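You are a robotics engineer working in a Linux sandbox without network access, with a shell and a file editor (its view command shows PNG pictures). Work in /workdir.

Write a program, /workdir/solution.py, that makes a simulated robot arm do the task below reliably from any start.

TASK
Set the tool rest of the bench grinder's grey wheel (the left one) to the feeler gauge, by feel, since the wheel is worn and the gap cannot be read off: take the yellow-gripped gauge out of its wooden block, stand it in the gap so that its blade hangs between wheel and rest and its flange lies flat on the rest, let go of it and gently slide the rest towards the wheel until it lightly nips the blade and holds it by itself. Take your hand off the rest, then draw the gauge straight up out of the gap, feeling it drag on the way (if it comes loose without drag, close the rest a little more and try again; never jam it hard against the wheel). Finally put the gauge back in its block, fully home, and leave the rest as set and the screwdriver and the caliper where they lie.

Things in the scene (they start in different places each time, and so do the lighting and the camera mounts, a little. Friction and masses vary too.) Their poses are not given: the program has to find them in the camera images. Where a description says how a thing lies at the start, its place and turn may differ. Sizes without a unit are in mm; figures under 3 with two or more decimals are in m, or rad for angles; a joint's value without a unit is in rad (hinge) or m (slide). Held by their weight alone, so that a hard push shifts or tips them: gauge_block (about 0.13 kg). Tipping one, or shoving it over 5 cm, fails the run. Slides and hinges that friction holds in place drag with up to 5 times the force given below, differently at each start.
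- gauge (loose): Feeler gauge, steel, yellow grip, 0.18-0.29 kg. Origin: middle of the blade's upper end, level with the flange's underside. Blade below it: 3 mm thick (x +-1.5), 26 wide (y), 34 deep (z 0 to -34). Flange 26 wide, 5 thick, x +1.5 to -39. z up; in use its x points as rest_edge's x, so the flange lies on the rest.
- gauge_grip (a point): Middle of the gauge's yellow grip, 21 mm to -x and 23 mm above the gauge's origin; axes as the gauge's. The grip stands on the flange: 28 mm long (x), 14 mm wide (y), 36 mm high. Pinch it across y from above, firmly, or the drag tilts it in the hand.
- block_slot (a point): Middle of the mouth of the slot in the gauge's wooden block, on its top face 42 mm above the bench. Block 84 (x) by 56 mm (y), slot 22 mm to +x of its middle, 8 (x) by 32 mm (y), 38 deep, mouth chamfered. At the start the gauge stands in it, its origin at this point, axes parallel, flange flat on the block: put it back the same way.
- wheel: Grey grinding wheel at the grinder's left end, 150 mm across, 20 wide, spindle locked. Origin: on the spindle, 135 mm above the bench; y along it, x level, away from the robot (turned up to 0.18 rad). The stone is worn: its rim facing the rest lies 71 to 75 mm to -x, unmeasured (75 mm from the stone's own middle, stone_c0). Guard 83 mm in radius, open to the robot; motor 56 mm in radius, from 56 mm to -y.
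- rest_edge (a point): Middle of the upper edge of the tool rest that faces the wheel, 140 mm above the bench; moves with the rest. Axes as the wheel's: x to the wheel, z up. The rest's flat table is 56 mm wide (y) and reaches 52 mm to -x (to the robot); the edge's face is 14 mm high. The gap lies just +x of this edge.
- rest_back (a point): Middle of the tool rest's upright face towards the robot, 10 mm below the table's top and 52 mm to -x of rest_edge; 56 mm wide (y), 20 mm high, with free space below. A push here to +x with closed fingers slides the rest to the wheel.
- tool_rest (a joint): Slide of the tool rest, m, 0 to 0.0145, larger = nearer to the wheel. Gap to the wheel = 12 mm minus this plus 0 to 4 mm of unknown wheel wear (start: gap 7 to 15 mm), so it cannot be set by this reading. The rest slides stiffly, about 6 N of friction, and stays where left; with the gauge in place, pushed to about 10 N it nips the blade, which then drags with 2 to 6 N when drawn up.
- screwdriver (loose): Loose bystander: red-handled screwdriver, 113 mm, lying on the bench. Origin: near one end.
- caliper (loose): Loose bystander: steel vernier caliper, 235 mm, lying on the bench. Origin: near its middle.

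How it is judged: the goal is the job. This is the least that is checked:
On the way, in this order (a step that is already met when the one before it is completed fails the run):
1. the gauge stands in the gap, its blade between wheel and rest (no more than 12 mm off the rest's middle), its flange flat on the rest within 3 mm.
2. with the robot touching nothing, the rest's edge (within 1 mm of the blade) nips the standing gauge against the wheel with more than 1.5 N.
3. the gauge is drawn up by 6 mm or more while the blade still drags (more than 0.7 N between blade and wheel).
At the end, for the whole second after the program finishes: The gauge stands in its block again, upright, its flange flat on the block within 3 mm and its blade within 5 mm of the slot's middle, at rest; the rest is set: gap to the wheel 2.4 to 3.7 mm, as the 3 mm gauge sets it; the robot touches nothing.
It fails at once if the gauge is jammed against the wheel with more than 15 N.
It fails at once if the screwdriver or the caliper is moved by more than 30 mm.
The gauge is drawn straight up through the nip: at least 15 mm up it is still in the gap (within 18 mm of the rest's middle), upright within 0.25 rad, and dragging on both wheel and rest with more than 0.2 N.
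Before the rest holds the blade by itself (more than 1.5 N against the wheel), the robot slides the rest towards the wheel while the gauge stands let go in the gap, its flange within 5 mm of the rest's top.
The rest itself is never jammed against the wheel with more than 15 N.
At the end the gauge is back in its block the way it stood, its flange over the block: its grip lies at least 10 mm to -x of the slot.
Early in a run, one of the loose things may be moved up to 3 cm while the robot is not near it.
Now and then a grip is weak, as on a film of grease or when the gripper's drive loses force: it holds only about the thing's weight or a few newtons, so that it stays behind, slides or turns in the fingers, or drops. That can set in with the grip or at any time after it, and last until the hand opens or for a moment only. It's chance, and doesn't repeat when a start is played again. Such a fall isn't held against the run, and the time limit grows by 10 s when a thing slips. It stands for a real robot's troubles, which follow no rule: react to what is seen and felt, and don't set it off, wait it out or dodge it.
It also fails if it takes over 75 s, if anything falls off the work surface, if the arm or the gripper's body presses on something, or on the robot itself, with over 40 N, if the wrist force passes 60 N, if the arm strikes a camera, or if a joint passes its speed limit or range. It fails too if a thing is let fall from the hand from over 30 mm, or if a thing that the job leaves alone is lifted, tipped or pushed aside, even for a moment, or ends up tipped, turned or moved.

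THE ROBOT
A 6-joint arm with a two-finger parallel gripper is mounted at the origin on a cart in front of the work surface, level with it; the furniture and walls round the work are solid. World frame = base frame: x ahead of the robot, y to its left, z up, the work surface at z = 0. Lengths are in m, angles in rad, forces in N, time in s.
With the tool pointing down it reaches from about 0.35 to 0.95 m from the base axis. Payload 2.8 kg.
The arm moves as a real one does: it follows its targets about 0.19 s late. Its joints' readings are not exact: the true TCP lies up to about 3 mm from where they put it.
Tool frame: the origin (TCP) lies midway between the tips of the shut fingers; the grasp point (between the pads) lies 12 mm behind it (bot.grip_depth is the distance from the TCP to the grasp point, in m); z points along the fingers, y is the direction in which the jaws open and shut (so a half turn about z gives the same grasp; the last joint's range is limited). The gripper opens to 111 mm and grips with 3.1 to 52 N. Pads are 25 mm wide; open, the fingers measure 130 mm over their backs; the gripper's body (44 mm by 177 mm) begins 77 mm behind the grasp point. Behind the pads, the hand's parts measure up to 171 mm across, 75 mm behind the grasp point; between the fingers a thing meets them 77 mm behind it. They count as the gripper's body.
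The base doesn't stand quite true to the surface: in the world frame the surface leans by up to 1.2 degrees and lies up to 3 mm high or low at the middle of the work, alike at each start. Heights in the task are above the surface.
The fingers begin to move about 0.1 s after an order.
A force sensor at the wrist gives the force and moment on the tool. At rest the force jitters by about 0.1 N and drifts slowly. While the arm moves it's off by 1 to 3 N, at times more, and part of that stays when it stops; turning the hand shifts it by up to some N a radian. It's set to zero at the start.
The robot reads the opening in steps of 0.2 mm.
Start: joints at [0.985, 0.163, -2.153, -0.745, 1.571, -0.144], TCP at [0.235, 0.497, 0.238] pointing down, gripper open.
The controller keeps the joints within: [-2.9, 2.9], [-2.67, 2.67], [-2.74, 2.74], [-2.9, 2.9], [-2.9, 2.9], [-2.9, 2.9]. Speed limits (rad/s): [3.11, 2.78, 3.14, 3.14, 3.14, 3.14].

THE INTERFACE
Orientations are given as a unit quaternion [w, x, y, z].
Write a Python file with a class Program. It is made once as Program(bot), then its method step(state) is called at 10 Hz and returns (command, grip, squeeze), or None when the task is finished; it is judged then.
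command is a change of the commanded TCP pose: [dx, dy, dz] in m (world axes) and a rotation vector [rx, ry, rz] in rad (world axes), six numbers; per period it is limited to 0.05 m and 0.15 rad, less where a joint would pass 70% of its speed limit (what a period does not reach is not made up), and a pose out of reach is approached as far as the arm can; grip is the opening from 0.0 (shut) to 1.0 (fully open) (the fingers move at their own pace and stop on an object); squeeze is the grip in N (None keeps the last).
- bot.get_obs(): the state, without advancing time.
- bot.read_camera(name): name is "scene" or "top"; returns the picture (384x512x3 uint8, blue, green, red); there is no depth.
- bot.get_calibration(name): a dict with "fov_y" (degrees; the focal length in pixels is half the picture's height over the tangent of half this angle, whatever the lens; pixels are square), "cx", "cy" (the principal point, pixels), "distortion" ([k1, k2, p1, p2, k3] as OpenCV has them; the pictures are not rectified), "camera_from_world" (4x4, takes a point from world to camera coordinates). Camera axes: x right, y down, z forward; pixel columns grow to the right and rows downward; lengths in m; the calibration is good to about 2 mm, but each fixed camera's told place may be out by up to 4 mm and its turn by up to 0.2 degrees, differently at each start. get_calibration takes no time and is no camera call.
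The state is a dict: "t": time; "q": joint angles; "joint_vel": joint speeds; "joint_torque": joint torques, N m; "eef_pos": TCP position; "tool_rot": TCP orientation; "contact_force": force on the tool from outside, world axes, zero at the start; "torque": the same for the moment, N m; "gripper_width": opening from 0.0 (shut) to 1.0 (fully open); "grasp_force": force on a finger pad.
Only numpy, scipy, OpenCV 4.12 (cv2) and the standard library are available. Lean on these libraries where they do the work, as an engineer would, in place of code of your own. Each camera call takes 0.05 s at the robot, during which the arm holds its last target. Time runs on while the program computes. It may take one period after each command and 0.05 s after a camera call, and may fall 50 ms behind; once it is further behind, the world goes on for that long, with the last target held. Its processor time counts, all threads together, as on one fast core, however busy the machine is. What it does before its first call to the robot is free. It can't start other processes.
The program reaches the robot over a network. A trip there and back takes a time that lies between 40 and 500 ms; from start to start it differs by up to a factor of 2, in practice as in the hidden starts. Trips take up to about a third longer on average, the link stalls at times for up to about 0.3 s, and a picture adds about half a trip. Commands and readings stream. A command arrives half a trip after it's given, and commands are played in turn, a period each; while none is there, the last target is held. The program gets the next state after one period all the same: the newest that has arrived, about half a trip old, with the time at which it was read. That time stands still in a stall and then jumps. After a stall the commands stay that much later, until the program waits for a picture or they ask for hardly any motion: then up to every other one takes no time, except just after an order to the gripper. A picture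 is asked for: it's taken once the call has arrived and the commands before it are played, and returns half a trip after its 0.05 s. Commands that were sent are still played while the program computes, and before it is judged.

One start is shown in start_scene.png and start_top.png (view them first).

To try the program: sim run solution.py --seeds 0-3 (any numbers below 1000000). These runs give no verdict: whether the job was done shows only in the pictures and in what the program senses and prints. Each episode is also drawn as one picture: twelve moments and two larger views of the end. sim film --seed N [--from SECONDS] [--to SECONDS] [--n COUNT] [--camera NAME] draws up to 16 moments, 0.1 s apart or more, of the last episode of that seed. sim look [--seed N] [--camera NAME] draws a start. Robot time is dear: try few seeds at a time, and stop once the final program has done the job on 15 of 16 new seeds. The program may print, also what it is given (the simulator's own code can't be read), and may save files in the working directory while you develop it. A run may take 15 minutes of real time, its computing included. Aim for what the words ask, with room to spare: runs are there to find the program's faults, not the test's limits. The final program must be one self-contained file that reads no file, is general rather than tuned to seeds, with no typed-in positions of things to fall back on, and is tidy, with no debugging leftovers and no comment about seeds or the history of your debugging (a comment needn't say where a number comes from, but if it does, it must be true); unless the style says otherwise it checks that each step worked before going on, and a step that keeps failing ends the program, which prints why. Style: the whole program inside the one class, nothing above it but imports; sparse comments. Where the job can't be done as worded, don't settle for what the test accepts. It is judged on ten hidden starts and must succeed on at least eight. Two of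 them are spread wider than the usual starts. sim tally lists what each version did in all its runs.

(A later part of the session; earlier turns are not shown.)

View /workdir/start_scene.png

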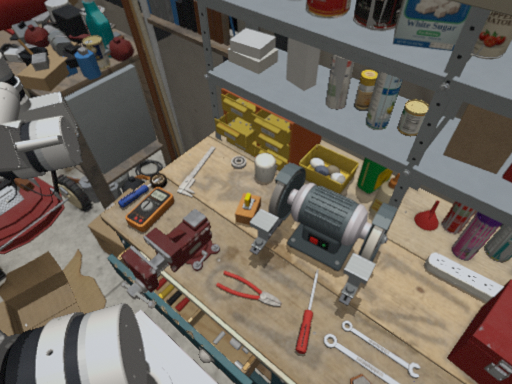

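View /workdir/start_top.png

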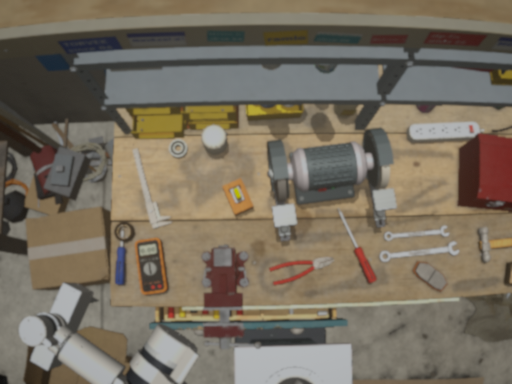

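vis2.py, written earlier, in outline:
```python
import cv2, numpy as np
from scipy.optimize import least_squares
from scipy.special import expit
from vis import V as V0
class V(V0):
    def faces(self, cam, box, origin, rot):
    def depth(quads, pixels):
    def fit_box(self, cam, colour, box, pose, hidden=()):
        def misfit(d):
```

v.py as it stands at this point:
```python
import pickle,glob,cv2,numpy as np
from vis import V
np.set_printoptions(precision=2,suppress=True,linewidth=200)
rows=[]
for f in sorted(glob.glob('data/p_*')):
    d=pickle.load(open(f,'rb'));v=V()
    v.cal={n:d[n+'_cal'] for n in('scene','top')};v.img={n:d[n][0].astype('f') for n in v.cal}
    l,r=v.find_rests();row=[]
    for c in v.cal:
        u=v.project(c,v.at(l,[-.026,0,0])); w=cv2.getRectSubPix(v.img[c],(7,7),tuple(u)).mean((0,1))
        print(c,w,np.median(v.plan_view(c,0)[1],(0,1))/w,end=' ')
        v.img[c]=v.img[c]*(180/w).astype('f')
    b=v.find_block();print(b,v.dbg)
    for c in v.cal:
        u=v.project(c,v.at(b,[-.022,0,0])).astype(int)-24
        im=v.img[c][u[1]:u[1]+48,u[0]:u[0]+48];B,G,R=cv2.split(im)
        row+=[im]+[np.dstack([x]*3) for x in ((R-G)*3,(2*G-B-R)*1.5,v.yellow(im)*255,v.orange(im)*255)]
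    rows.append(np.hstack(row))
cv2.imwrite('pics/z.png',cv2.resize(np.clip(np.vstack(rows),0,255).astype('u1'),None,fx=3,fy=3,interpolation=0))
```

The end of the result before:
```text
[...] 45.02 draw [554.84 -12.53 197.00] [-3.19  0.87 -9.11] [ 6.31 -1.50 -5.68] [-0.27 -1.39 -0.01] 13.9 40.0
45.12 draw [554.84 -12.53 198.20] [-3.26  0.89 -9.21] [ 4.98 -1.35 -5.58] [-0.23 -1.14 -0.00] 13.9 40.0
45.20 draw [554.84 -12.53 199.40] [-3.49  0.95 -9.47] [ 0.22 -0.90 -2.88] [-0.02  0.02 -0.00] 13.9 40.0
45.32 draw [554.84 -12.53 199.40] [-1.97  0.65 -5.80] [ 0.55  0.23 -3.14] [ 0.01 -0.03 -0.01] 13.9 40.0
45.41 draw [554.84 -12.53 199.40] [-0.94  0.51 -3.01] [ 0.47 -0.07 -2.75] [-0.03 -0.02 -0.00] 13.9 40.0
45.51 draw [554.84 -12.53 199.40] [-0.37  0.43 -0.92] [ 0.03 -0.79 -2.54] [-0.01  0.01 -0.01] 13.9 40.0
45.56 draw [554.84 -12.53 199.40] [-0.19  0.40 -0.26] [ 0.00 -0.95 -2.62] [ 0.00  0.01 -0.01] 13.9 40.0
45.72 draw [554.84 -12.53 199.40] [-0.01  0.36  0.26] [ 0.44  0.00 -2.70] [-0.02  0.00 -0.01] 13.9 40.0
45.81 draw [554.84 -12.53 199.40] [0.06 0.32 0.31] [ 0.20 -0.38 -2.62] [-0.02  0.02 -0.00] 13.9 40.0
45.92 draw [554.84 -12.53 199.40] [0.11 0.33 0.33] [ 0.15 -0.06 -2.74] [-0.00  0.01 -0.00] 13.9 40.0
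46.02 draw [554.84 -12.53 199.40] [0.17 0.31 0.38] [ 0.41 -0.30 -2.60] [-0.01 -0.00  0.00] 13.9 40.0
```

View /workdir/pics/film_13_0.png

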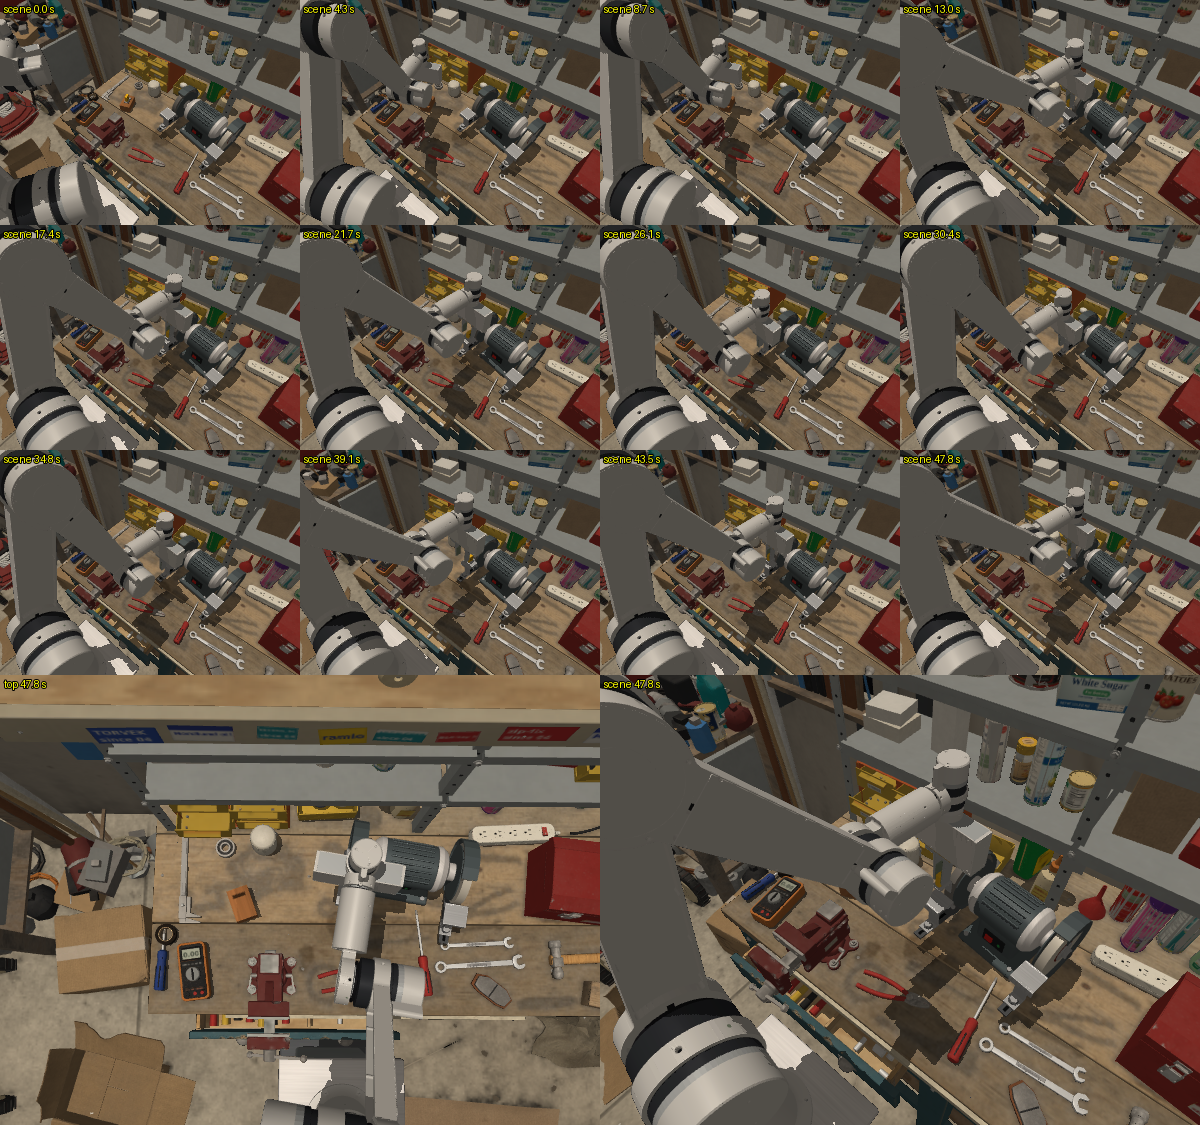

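```bash
cd /workdir; cat > crops.py <<'E'
import pickle,glob,sys,numpy as np,cv2
from vis2 import V
d=pickle.load(open(sorted(glob.glob('logs/e_*'))[int(sys.argv[1])],'rb'))
v=V();v.cal=d['cal'];T=[]
for tag,c,st,im in d['pics']:
    u=v.project(c,st['eef_pos']).astype(int)
    p=cv2.copyMakeBorder(im,200,200,200,200,0)[u[1]+160:u[1]+240,u[0]+160:u[0]+240]
    p=cv2.resize(p,None,fx=4,fy=4,interpolation=cv2.INTER_CUBIC)
    cv2.putText(p,'%s %s %.1f'%(tag,c,st['t']),(3,14),0,.5,(0,255,0),1);T.append(p)
while len(T)%6:T.append(T[0]*0)
cv2.imwrite('pics/z.png',np.vstack([np.hstack(T[i:i+6]) for i in range(0,len(T),6)]))
E
python3 crops.py -1
```

View /workdir/pics/z.png

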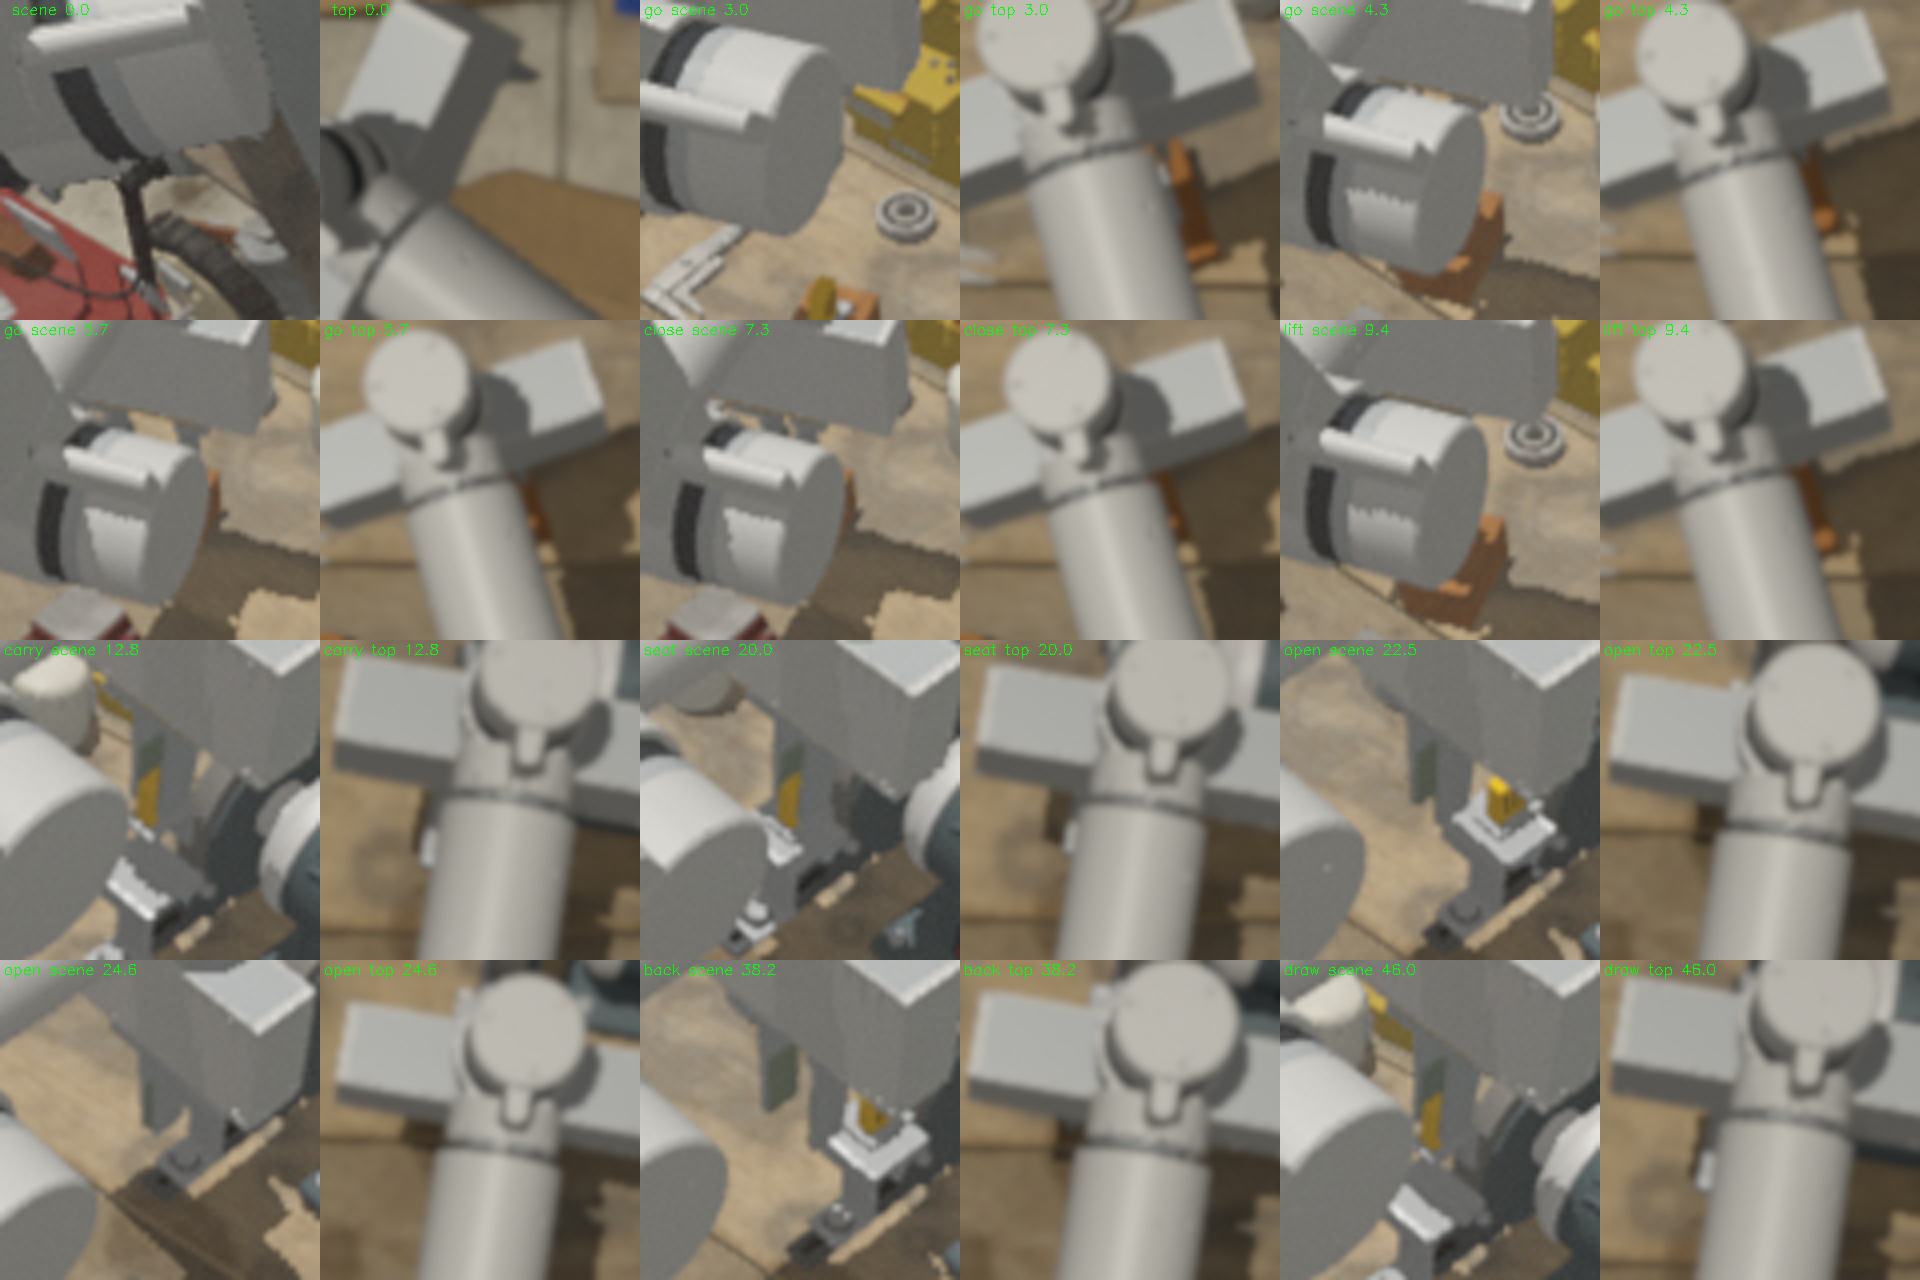

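```bash
cd /workdir; cat > kin.py <<'E'
import pickle,glob,sys,numpy as np
from scipy.optimize import least_squares
from scipy.spatial.transform import Rotation as R
np.set_printoptions(precision=2,suppress=True,linewidth=200,floatmode='fixed')
d=pickle.load(open(sorted(glob.glob('logs/e_*'))[0],'rb'));L=d['log']
q=np.array([l['q'] for l in L]);P=np.array([l['eef_pos'] for l in L])
def fk(q,a):
    t2=q[...,1];t3=t2-q[...,2];t4=t3+q[...,3]
    r=a[0]*np.sin(t2)+a[1]*np.sin(t3)+a[2]*np.sin(t4)+a[3]*np.cos(t4)
    z=a[4]+a[0]*np.cos(t2)+a[1]*np.cos(t3)+a[2]*np.cos(t4)-a[3]*np.sin(t4)
    s=a[5]+a[6]*np.cos(q[...,4])
    return np.stack([r*np.cos(q[...,0])-s*np.sin(q[...,0]),r*np.sin(q[...,0])+s*np.cos(q[...,0]),z],-1)
f=least_squares(lambda a:(fk(q,a)-P).ravel(),[.4,.4,.15,.3,.2,0,.3]);a=f.x;print(a*1e3,np.abs(f.fun).max()*1e3)
for l in L:
    if 39.5<l['t']<43.3 or 44.9<l['t'] or 24.3<l['t']<26.6 or 7.7<l['t']<9.2:
        q0=l['q'];full=lambda x:np.r_[x,np.pi/2-x[1]+x[2],np.pi/2,0]
        x=least_squares(lambda x:fk(full(x),a)-l['cmd']-[.0002,.00038,.0007],q0[:3]).x
        print('%.2f'%l['t'],l['tag'],(q0-full(x))[:5]*1e3,l['joint_vel'][1:4]*1e3,l['joint_torque'][:5],l['contact_force'])
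E
python3 kin.py
```

```text
[ 416.15  350.59  219.18  231.88  297.42   79.14 -231.88] 0.00046993088571867236
7.82 lift [-0.61  4.78 -1.22 -7.60 -1.97] [-1.08 -1.66  0.15] [-14.86  -8.18   4.62  -8.39  -0.20] [ 0.19  0.37 -2.57]
7.92 lift [ -0.70  17.41  -1.08 -20.05  -1.95] [-3.26  0.67 -1.39] [-14.82 -13.48   4.59  -7.92  -0.18] [ 0.09  0.44 -2.59]
8.02 lift [ -0.66  36.71  -1.14 -39.45  -1.93] [-5.62 -3.56  3.78] [-14.02 -41.92   4.65  -4.59   0.10] [ 0.22  0.03 -2.42]
8.11 lift [ -0.62  59.05  -1.93 -61.82  -1.95] [-45.30  -4.67 100.99] [-13.28 -85.03   4.64   0.53   0.36] [ 0.68  0.18 -2.29]
8.20 lift [ -0.67  73.48  -3.46 -72.57  -1.94] [-174.68    1.04  189.74] [-12.52 -88.52   5.13  -0.67   0.63] [-0.62  0.25 -3.18]
8.31 lift [ -0.69  71.49  -5.56 -75.11  -1.87] [-266.78   -1.20  228.09] [-11.66 -71.36   7.25  -0.21   0.93] [ 0.03 -0.62 -2.88]
8.43 lift [ -0.60  58.33  -7.72 -67.31  -1.26] [-265.63   -0.17  252.13] [-10.71 -58.53  12.23  -0.15   0.89] [ 0.08 -0.44 -1.81]
8.52 lift [ -0.62  47.45  -9.40 -57.84  -0.90] [-233.73    1.69  242.15] [ -9.98 -54.24  18.32  -0.26   0.97] [-0.39  0.84 -2.48]
8.62 lift [ -0.65  30.46  -9.95 -39.64  -0.90] [-183.92   11.60  211.49] [ -9.17 -50.68  25.22  -0.52   1.09] [-0.18 -1.66 -3.49]
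8.72 lift [ -0.64  14.72  -6.67 -21.86  -0.41] [-127.09   39.04  141.61] [ -8.36 -46.65  23.08  -0.60   0.91] [ 0.48 -0.39 -1.28]
8.80 lift [ -0.69   6.45  -4.20 -12.46  -0.09] [-70.23  24.26  84.95] [ -7.70 -45.22  22.87  -0.62   0.87] [ 0.74  0.06 -2.56]
8.92 lift [-0.65  2.12 -2.56 -6.01 -0.13] [-8.36  7.23 31.77] [ -6.77 -50.85  23.46  -0.69   0.86] [ 0.04 -0.05 -2.35]
9.02 lift [-0.66  1.90 -2.11 -4.12 -0.11] [ 0.44  4.46 14.42] [ -5.95 -55.31  23.82  -0.77   0.84] [ 0.16 -0.08 -2.47]
9.11 lift [-0.63  1.94 -1.74 -3.50 -0.08] [0.76 2.10 4.68] [ -5.21 -57.26  23.79  -0.72   0.83] [-0.10 -0.28 -2.60]
24.39 open [-1.28 -2.57 -0.96 -3.50 -0.48] [17.27 -1.91 -3.23] [18.52  1.75 -0.78 -8.43  0.29] [ 0.18 -0.39  0.10]
24.50 open [-0.20 -0.64 -1.13 -3.59 -0.46] [16.08 -1.08  2.05] [14.25 -2.19 -0.70 -8.51  0.33] [ 0.03 -0.79 -0.11]
24.59 open [ 0.29  0.41 -1.18 -3.68 -0.44] [ 9.75  1.48 -1.59] [14.42 -2.54 -0.72 -8.51  0.37] [ 0.40 -0.03  0.64]
25.11 push [ 0.31  0.83 -1.76 -4.02 -0.50] [-3.60  0.92 -0.43] [12.92 -1.08 -0.75 -8.46  0.60] [ 0.07 -0.14 -0.20]
25.22 push [ 0.37  0.55 -2.28 -4.33 -0.47] [-4.04  3.69  0.88] [12.51 -0.85 -0.45 -8.41  0.65] [ 0.21 -0.25  0.26]
25.32 push [ 0.40  0.46 -2.84 -4.66 -0.50] [0.27 1.76 2.92] [12.13 -0.75  0.54 -8.22  0.69] [ 0.18 -0.19  0.08]
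25.41 push [ 0.37  0.41 -3.41 -4.95 -0.51] [7.53 2.24 1.08] [11.78 -0.90  2.04 -7.93  0.73] [0.11 0.20 0.00]
25.52 push [ 0.39  0.44 -3.97 -5.27 -0.49] [ 5.00 -1.44  0.99] [11.34 -1.02  4.37 -7.48  0.78] [ 0.27 -0.10 -0.09]
25.59 push [ 0.39  0.44 -4.48 -5.58 -0.48] [ 2.64 -0.49 -3.37] [11.04 -1.03  6.35 -7.09  0.81] [ 0.37 -0.20  0.33]
25.70 push [ 0.41  0.43 -5.06 -5.90 -0.48] [ 2.99 -0.95 -1.46] [10.60 -1.00  9.72 -6.43  0.86] [ 0.01 -0.35  0.41]
25.78 push [ 0.38  0.33 -5.60 -6.18 -0.47] [1.46 0.15 0.24] [10.25 -0.99 12.72 -5.85  0.89] [0.34 0.05 0.31]
25.78 push [ 0.38  0.08 -6.16 -6.49 -0.47] [1.46 0.15 0.24] [10.25 -0.99 12.72 -5.85  0.89] [0.34 0.05 0.31]
26.02 push [ 0.38  0.40 -6.75 -6.84 -0.50] [ 0.70 -1.20  0.69] [ 9.26 -1.22 22.68 -3.90  0.99] [ 0.16 -0.29  0.37]
26.10 push [ 0.40  0.29 -6.11 -7.11 -0.49] [-0.16 25.38 -0.67] [ 8.91 -0.99 20.82 -3.10  1.03] [ 0.29 -0.63  0.94]
26.22 push [ 0.36  0.38 -4.04 -7.46 -0.53] [ 3.13 12.11  2.70] [ 8.39 -0.93 20.37 -1.81  1.08] [-0.15 -0.25 -0.41]
26.30 push [ 0.40  0.31 -3.66 -7.74 -0.45] [ 5.15  7.51 -0.48] [ 8.02 -1.08 20.57 -0.80  1.12] [ 0.27 -0.27 -0.56]
26.41 push [ 0.37  0.36 -3.24 -8.06 -0.47] [ 6.60 12.03  1.62] [ 7.53 -1.17 20.62  0.61  1.16] [ 0.16 -0.65 -0.33]
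26.52 push [ 0.40  0.42 -2.95 -6.05  0.24] [ 5.04  5.28 14.77] [ 7.03 -1.16 20.71 -0.33  0.84] [-0.14 -0.20 -0.21]
39.52 back [  1.26 -75.04  16.38  90.60  -0.54] [121.00 112.08  -1.42] [-18.26 -12.22  22.04  -1.21   0.63] [-0.07 -0.16  0.12]
39.62 back [  0.83 -92.03  30.00 127.06  -0.52] [ 134.58    1.98 -124.80] [-15.66  16.72  19.19 -10.94   0.68] [ 0.71  0.88 -0.23]
39.72 back [ -0.02 -84.24  33.42 111.27  -0.53] [ 246.04  -14.38 -378.30] [-14.74  24.36  -0.67  -8.78   0.71] [ 1.98 -0.99  1.03]
39.82 back [ -0.31 -55.58  25.99  73.57  -0.52] [ 308.76 -107.22 -376.39] [-14.92   6.82   1.86  -9.13   0.71] [-1.74 -1.60 -0.02]
39.92 back [ -0.38 -26.33  16.12  39.41  -0.49] [ 256.43  -81.06 -292.56] [-14.86 -18.69   3.08  -9.02   0.72] [ 1.34 -0.52 -0.11]
40.02 back [-0.35 -6.25  7.86 14.46 -0.52] [ 107.86  -65.25 -154.79] [-14.38 -28.43   3.44  -8.57   0.77] [-0.00  0.36 -1.04]
40.12 back [-0.28 -1.07  3.64  4.77 -0.50] [ 14.65 -32.21 -69.63] [-13.90 -16.36   3.06  -8.57   0.81] [-0.11 -0.46 -0.44]
40.22 back [-0.31 -0.91  1.63  0.06 -0.51] [ -2.41 -13.62 -26.93] [-13.39 -10.21   2.21  -8.39   0.86] [ 0.04 -0.18  0.11]
40.30 back [-0.39 -0.92  0.56 -1.54 -0.53] [ -0.21  -8.17 -12.83] [-12.97  -8.24   2.23  -8.47   0.90] [ 0.01 -0.05 -0.03]
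40.41 close2 [-0.35 -0.93 -0.22 -2.42 -0.46] [ 0.87 -5.05 -5.93] [-12.40  -5.24   2.21  -8.48   0.95] [ 0.04 -0.14 -0.04]
40.51 close2 [-0.34 -0.95 -0.69 -2.85 -0.55] [ 1.57 -3.27 -5.52] [-11.90  -2.30   2.17  -8.49   0.99] [ 0.26 -0.37  0.10]
40.62 close2 [-0.35 -0.97 -0.86 -3.06 -0.53] [-0.87 -1.49  0.62] [-11.34   0.95   2.16  -8.48   1.05] [ 0.28 -0.07 -0.00]
40.71 close2 [-0.37 -0.56 -1.01 -3.19 -0.53] [12.81 -2.33 -0.75] [-10.87  -1.98   2.05  -8.44   1.10] [ 0.30 -0.57  0.37]
40.79 close2 [-0.41  0.37 -1.13 -3.19 -0.51] [11.12 -2.56 -1.16] [-10.45  -5.08   2.17  -8.48   1.13] [ 0.16 -0.12  0.11]
40.90 close2 [-0.44  0.89 -1.14 -3.20  0.67] [1.37 1.60 0.44] [-9.90 -4.39  2.10 -8.51  0.72] [-2.31 -0.72  4.14]
41.02 close2 [-0.36  0.85 -1.20 -3.22  0.57] [-1.83  1.76 -1.85] [-9.28 -4.36  2.03 -8.54  0.72] [-1.78 -1.03  3.25]
41.12 close2 [-0.35  0.97 -1.23 -3.24  0.53] [-0.50  0.43  0.53] [-8.75 -4.35  1.96 -8.56  0.72] [-1.90 -0.78  3.20]
41.19 close2 [-0.38  0.86 -1.18 -3.22  0.53] [ 2.71 -1.07 -1.08] [-8.34 -4.35  1.92 -8.58  0.71] [-1.80 -1.06  3.02]
41.30 close2 [-0.36  0.87 -1.18 -3.23  0.54] [-1.41 -2.29  4.68] [-7.77 -4.35  1.84 -8.60  0.72] [-1.82 -0.88  3.02]
41.41 close2 [-0.38  0.92 -1.18 -3.24  0.48] [-0.50  0.97 -3.54] [-7.20 -4.35  1.77 -8.63  0.72] [-1.88 -0.89  3.31]
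41.51 close2 [-0.36  0.93 -1.18 -3.21  0.55] [-0.20 -2.18  1.76] [-6.67 -4.36  1.72 -8.65  0.72] [-1.83 -0.88  3.05]
41.61 draw [-0.38  4.04 -2.17 -7.29  0.56] [-1.56  0.61 -4.11] [-6.13 -4.35  1.65 -8.67  0.71] [-1.77 -0.92  3.23]
41.72 draw [ -0.42   7.08  -3.14 -11.34   0.58] [-0.65  2.81 -1.38] [-5.57 -4.36  1.58 -8.70  0.72] [-1.55 -0.85  2.94]
41.82 draw [ -0.41  10.19  -4.07 -15.37   0.56] [-0.92 -1.32 -1.10] [ -5.03 -11.99   2.38  -7.71   0.68] [-1.89 -1.16  3.04]
41.92 draw [ -0.34  13.28  -5.03 -19.48   0.54] [-1.26  0.77  3.19] [ -4.51 -28.29   4.38  -4.91   0.55] [-1.79 -1.05  3.05]
42.02 draw [ -0.38  16.31  -6.00 -23.51   0.57] [ 0.21 -0.75  0.31] [ -3.97 -50.66   7.36  -0.55   0.43] [-1.65 -0.86  2.83]
42.12 draw [ -0.40  18.07  -6.92 -24.68   0.67] [-30.27  -0.06  56.04] [ -3.57 -57.94  10.73   0.87   0.33] [12.11 -1.92 -9.36]
42.23 draw [ -0.42  17.34  -7.94 -23.99   0.58] [-35.54   0.09  36.56] [ -3.57 -53.09  13.18   0.87   0.34] [12.97 -1.99 -8.88]
42.32 draw [ -0.37  17.11  -8.98 -24.44   0.59] [-31.06   0.52  40.06] [ -3.57 -52.71  15.28   0.89   0.34] [12.53 -2.76 -9.02]
42.42 draw [ -0.35  17.09  -9.99 -24.45   0.60] [-31.65   1.02  39.56] [ -3.57 -53.19  17.60   0.94   0.33] [12.16 -2.49 -9.12]
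42.52 draw [ -0.38  17.11 -11.03 -24.51   0.54] [-29.49   2.86  42.42] [ -3.57 -53.26  19.95   0.95   0.33] [12.35 -2.50 -8.65]
42.61 draw [ -0.40  17.34 -12.14 -24.89   0.60] [-28.65   0.62  40.43] [ -3.57 -53.25  22.12   0.93   0.34] [12.34 -2.38 -8.75]
42.72 draw [ -0.34  17.00 -12.69 -24.22   0.59] [-29.17  14.26  48.14] [ -3.57 -53.32  21.84   0.63   0.33] [10.48 -2.03 -8.05]
42.82 draw [ -0.40  16.95 -12.60 -23.84   0.63] [-31.84   6.60  37.26] [ -3.56 -52.83  22.22   0.50   0.34] [10.22 -1.24 -8.18]
42.92 draw [ -0.42  16.88 -12.68 -23.91   0.63] [-29.87  11.88  42.89] [ -3.57 -52.69  22.37   0.49   0.34] [ 9.14 -1.74 -7.83]
43.01 draw [ -0.38  17.13 -12.91 -24.23   0.63] [-28.40  10.36  43.25] [ -3.56 -52.66  22.49   0.48   0.34] [ 8.84 -1.50 -7.49]
43.12 draw [ -0.36  16.77 -12.87 -23.86   0.64] [-27.08   9.36  40.06] [ -3.57 -52.59  22.62   0.46   0.33] [ 8.64 -1.65 -7.28]
43.22 draw [ -0.42  16.73 -12.88 -23.86   0.62] [-31.59   9.87  39.88] [ -3.57 -52.50  22.74   0.45   0.34] [ 8.73 -1.66 -6.97]
44.92 draw [ -0.44  15.81 -14.22 -23.36   0.62] [-29.76  12.87  38.45] [ -3.55 -51.23  24.78   0.17   0.34] [ 6.14 -0.68 -6.10]
45.02 draw [ -0.39  15.80 -14.27 -23.30   0.61] [-27.18  14.42  44.46] [ -3.56 -51.28  24.96   0.13   0.34] [ 6.31 -1.50 -5.68]
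45.12 draw [ -0.38  15.79 -14.42 -23.19   0.61] [-29.82  12.88  42.06] [ -3.55 -51.18  25.30  -0.01   0.34] [ 4.98 -1.35 -5.58]
45.20 draw [ -0.35  15.75 -14.33 -21.82   0.63] [-37.33  31.74  76.89] [ -3.17 -53.93  28.27  -0.88   0.24] [ 0.22 -0.90 -2.88]
45.32 draw [ -0.42  10.38  -9.47 -15.43   0.61] [-49.74  41.28  46.14] [ -2.57 -50.22  26.76  -0.60   0.08] [ 0.55  0.23 -3.14]
45.41 draw [ -0.37   6.12  -6.19 -10.91   0.63] [-42.35  28.76  49.51] [ -2.10 -48.09  26.73  -0.59  -0.04] [ 0.47 -0.07 -2.75]
45.51 draw [-0.34  2.55 -3.85 -6.81  0.60] [-27.92  15.13  27.69] [ -1.59 -45.70  26.76  -0.71  -0.18] [ 0.03 -0.79 -2.54]
45.56 draw [-0.35  1.44 -3.15 -5.61  0.65] [-16.77  10.29  18.01] [ -1.34 -45.61  26.81  -0.70  -0.23] [ 0.00 -0.95 -2.62]
45.72 draw [-0.35  0.62 -2.11 -3.82  0.60] [-0.29  4.27  3.56] [ -0.52 -48.43  27.14  -0.75  -0.45] [ 0.44  0.00 -2.70]
45.81 draw [-0.42  0.64 -1.81 -3.49  0.65] [1.80 0.92 3.87] [ -0.06 -48.86  27.16  -0.73  -0.57] [ 0.20 -0.38 -2.62]
45.92 draw [-0.38  0.68 -1.61 -3.28  0.61] [-1.26  3.33  0.83] [  0.50 -49.43  27.15  -0.73  -0.72] [ 0.15 -0.06 -2.74]
46.02 draw [-0.40  0.68 -1.49 -3.29  0.64] [1.86 4.01 2.17] [  1.01 -49.98  27.16  -0.73  -0.85] [ 0.41 -0.30 -2.60]
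```

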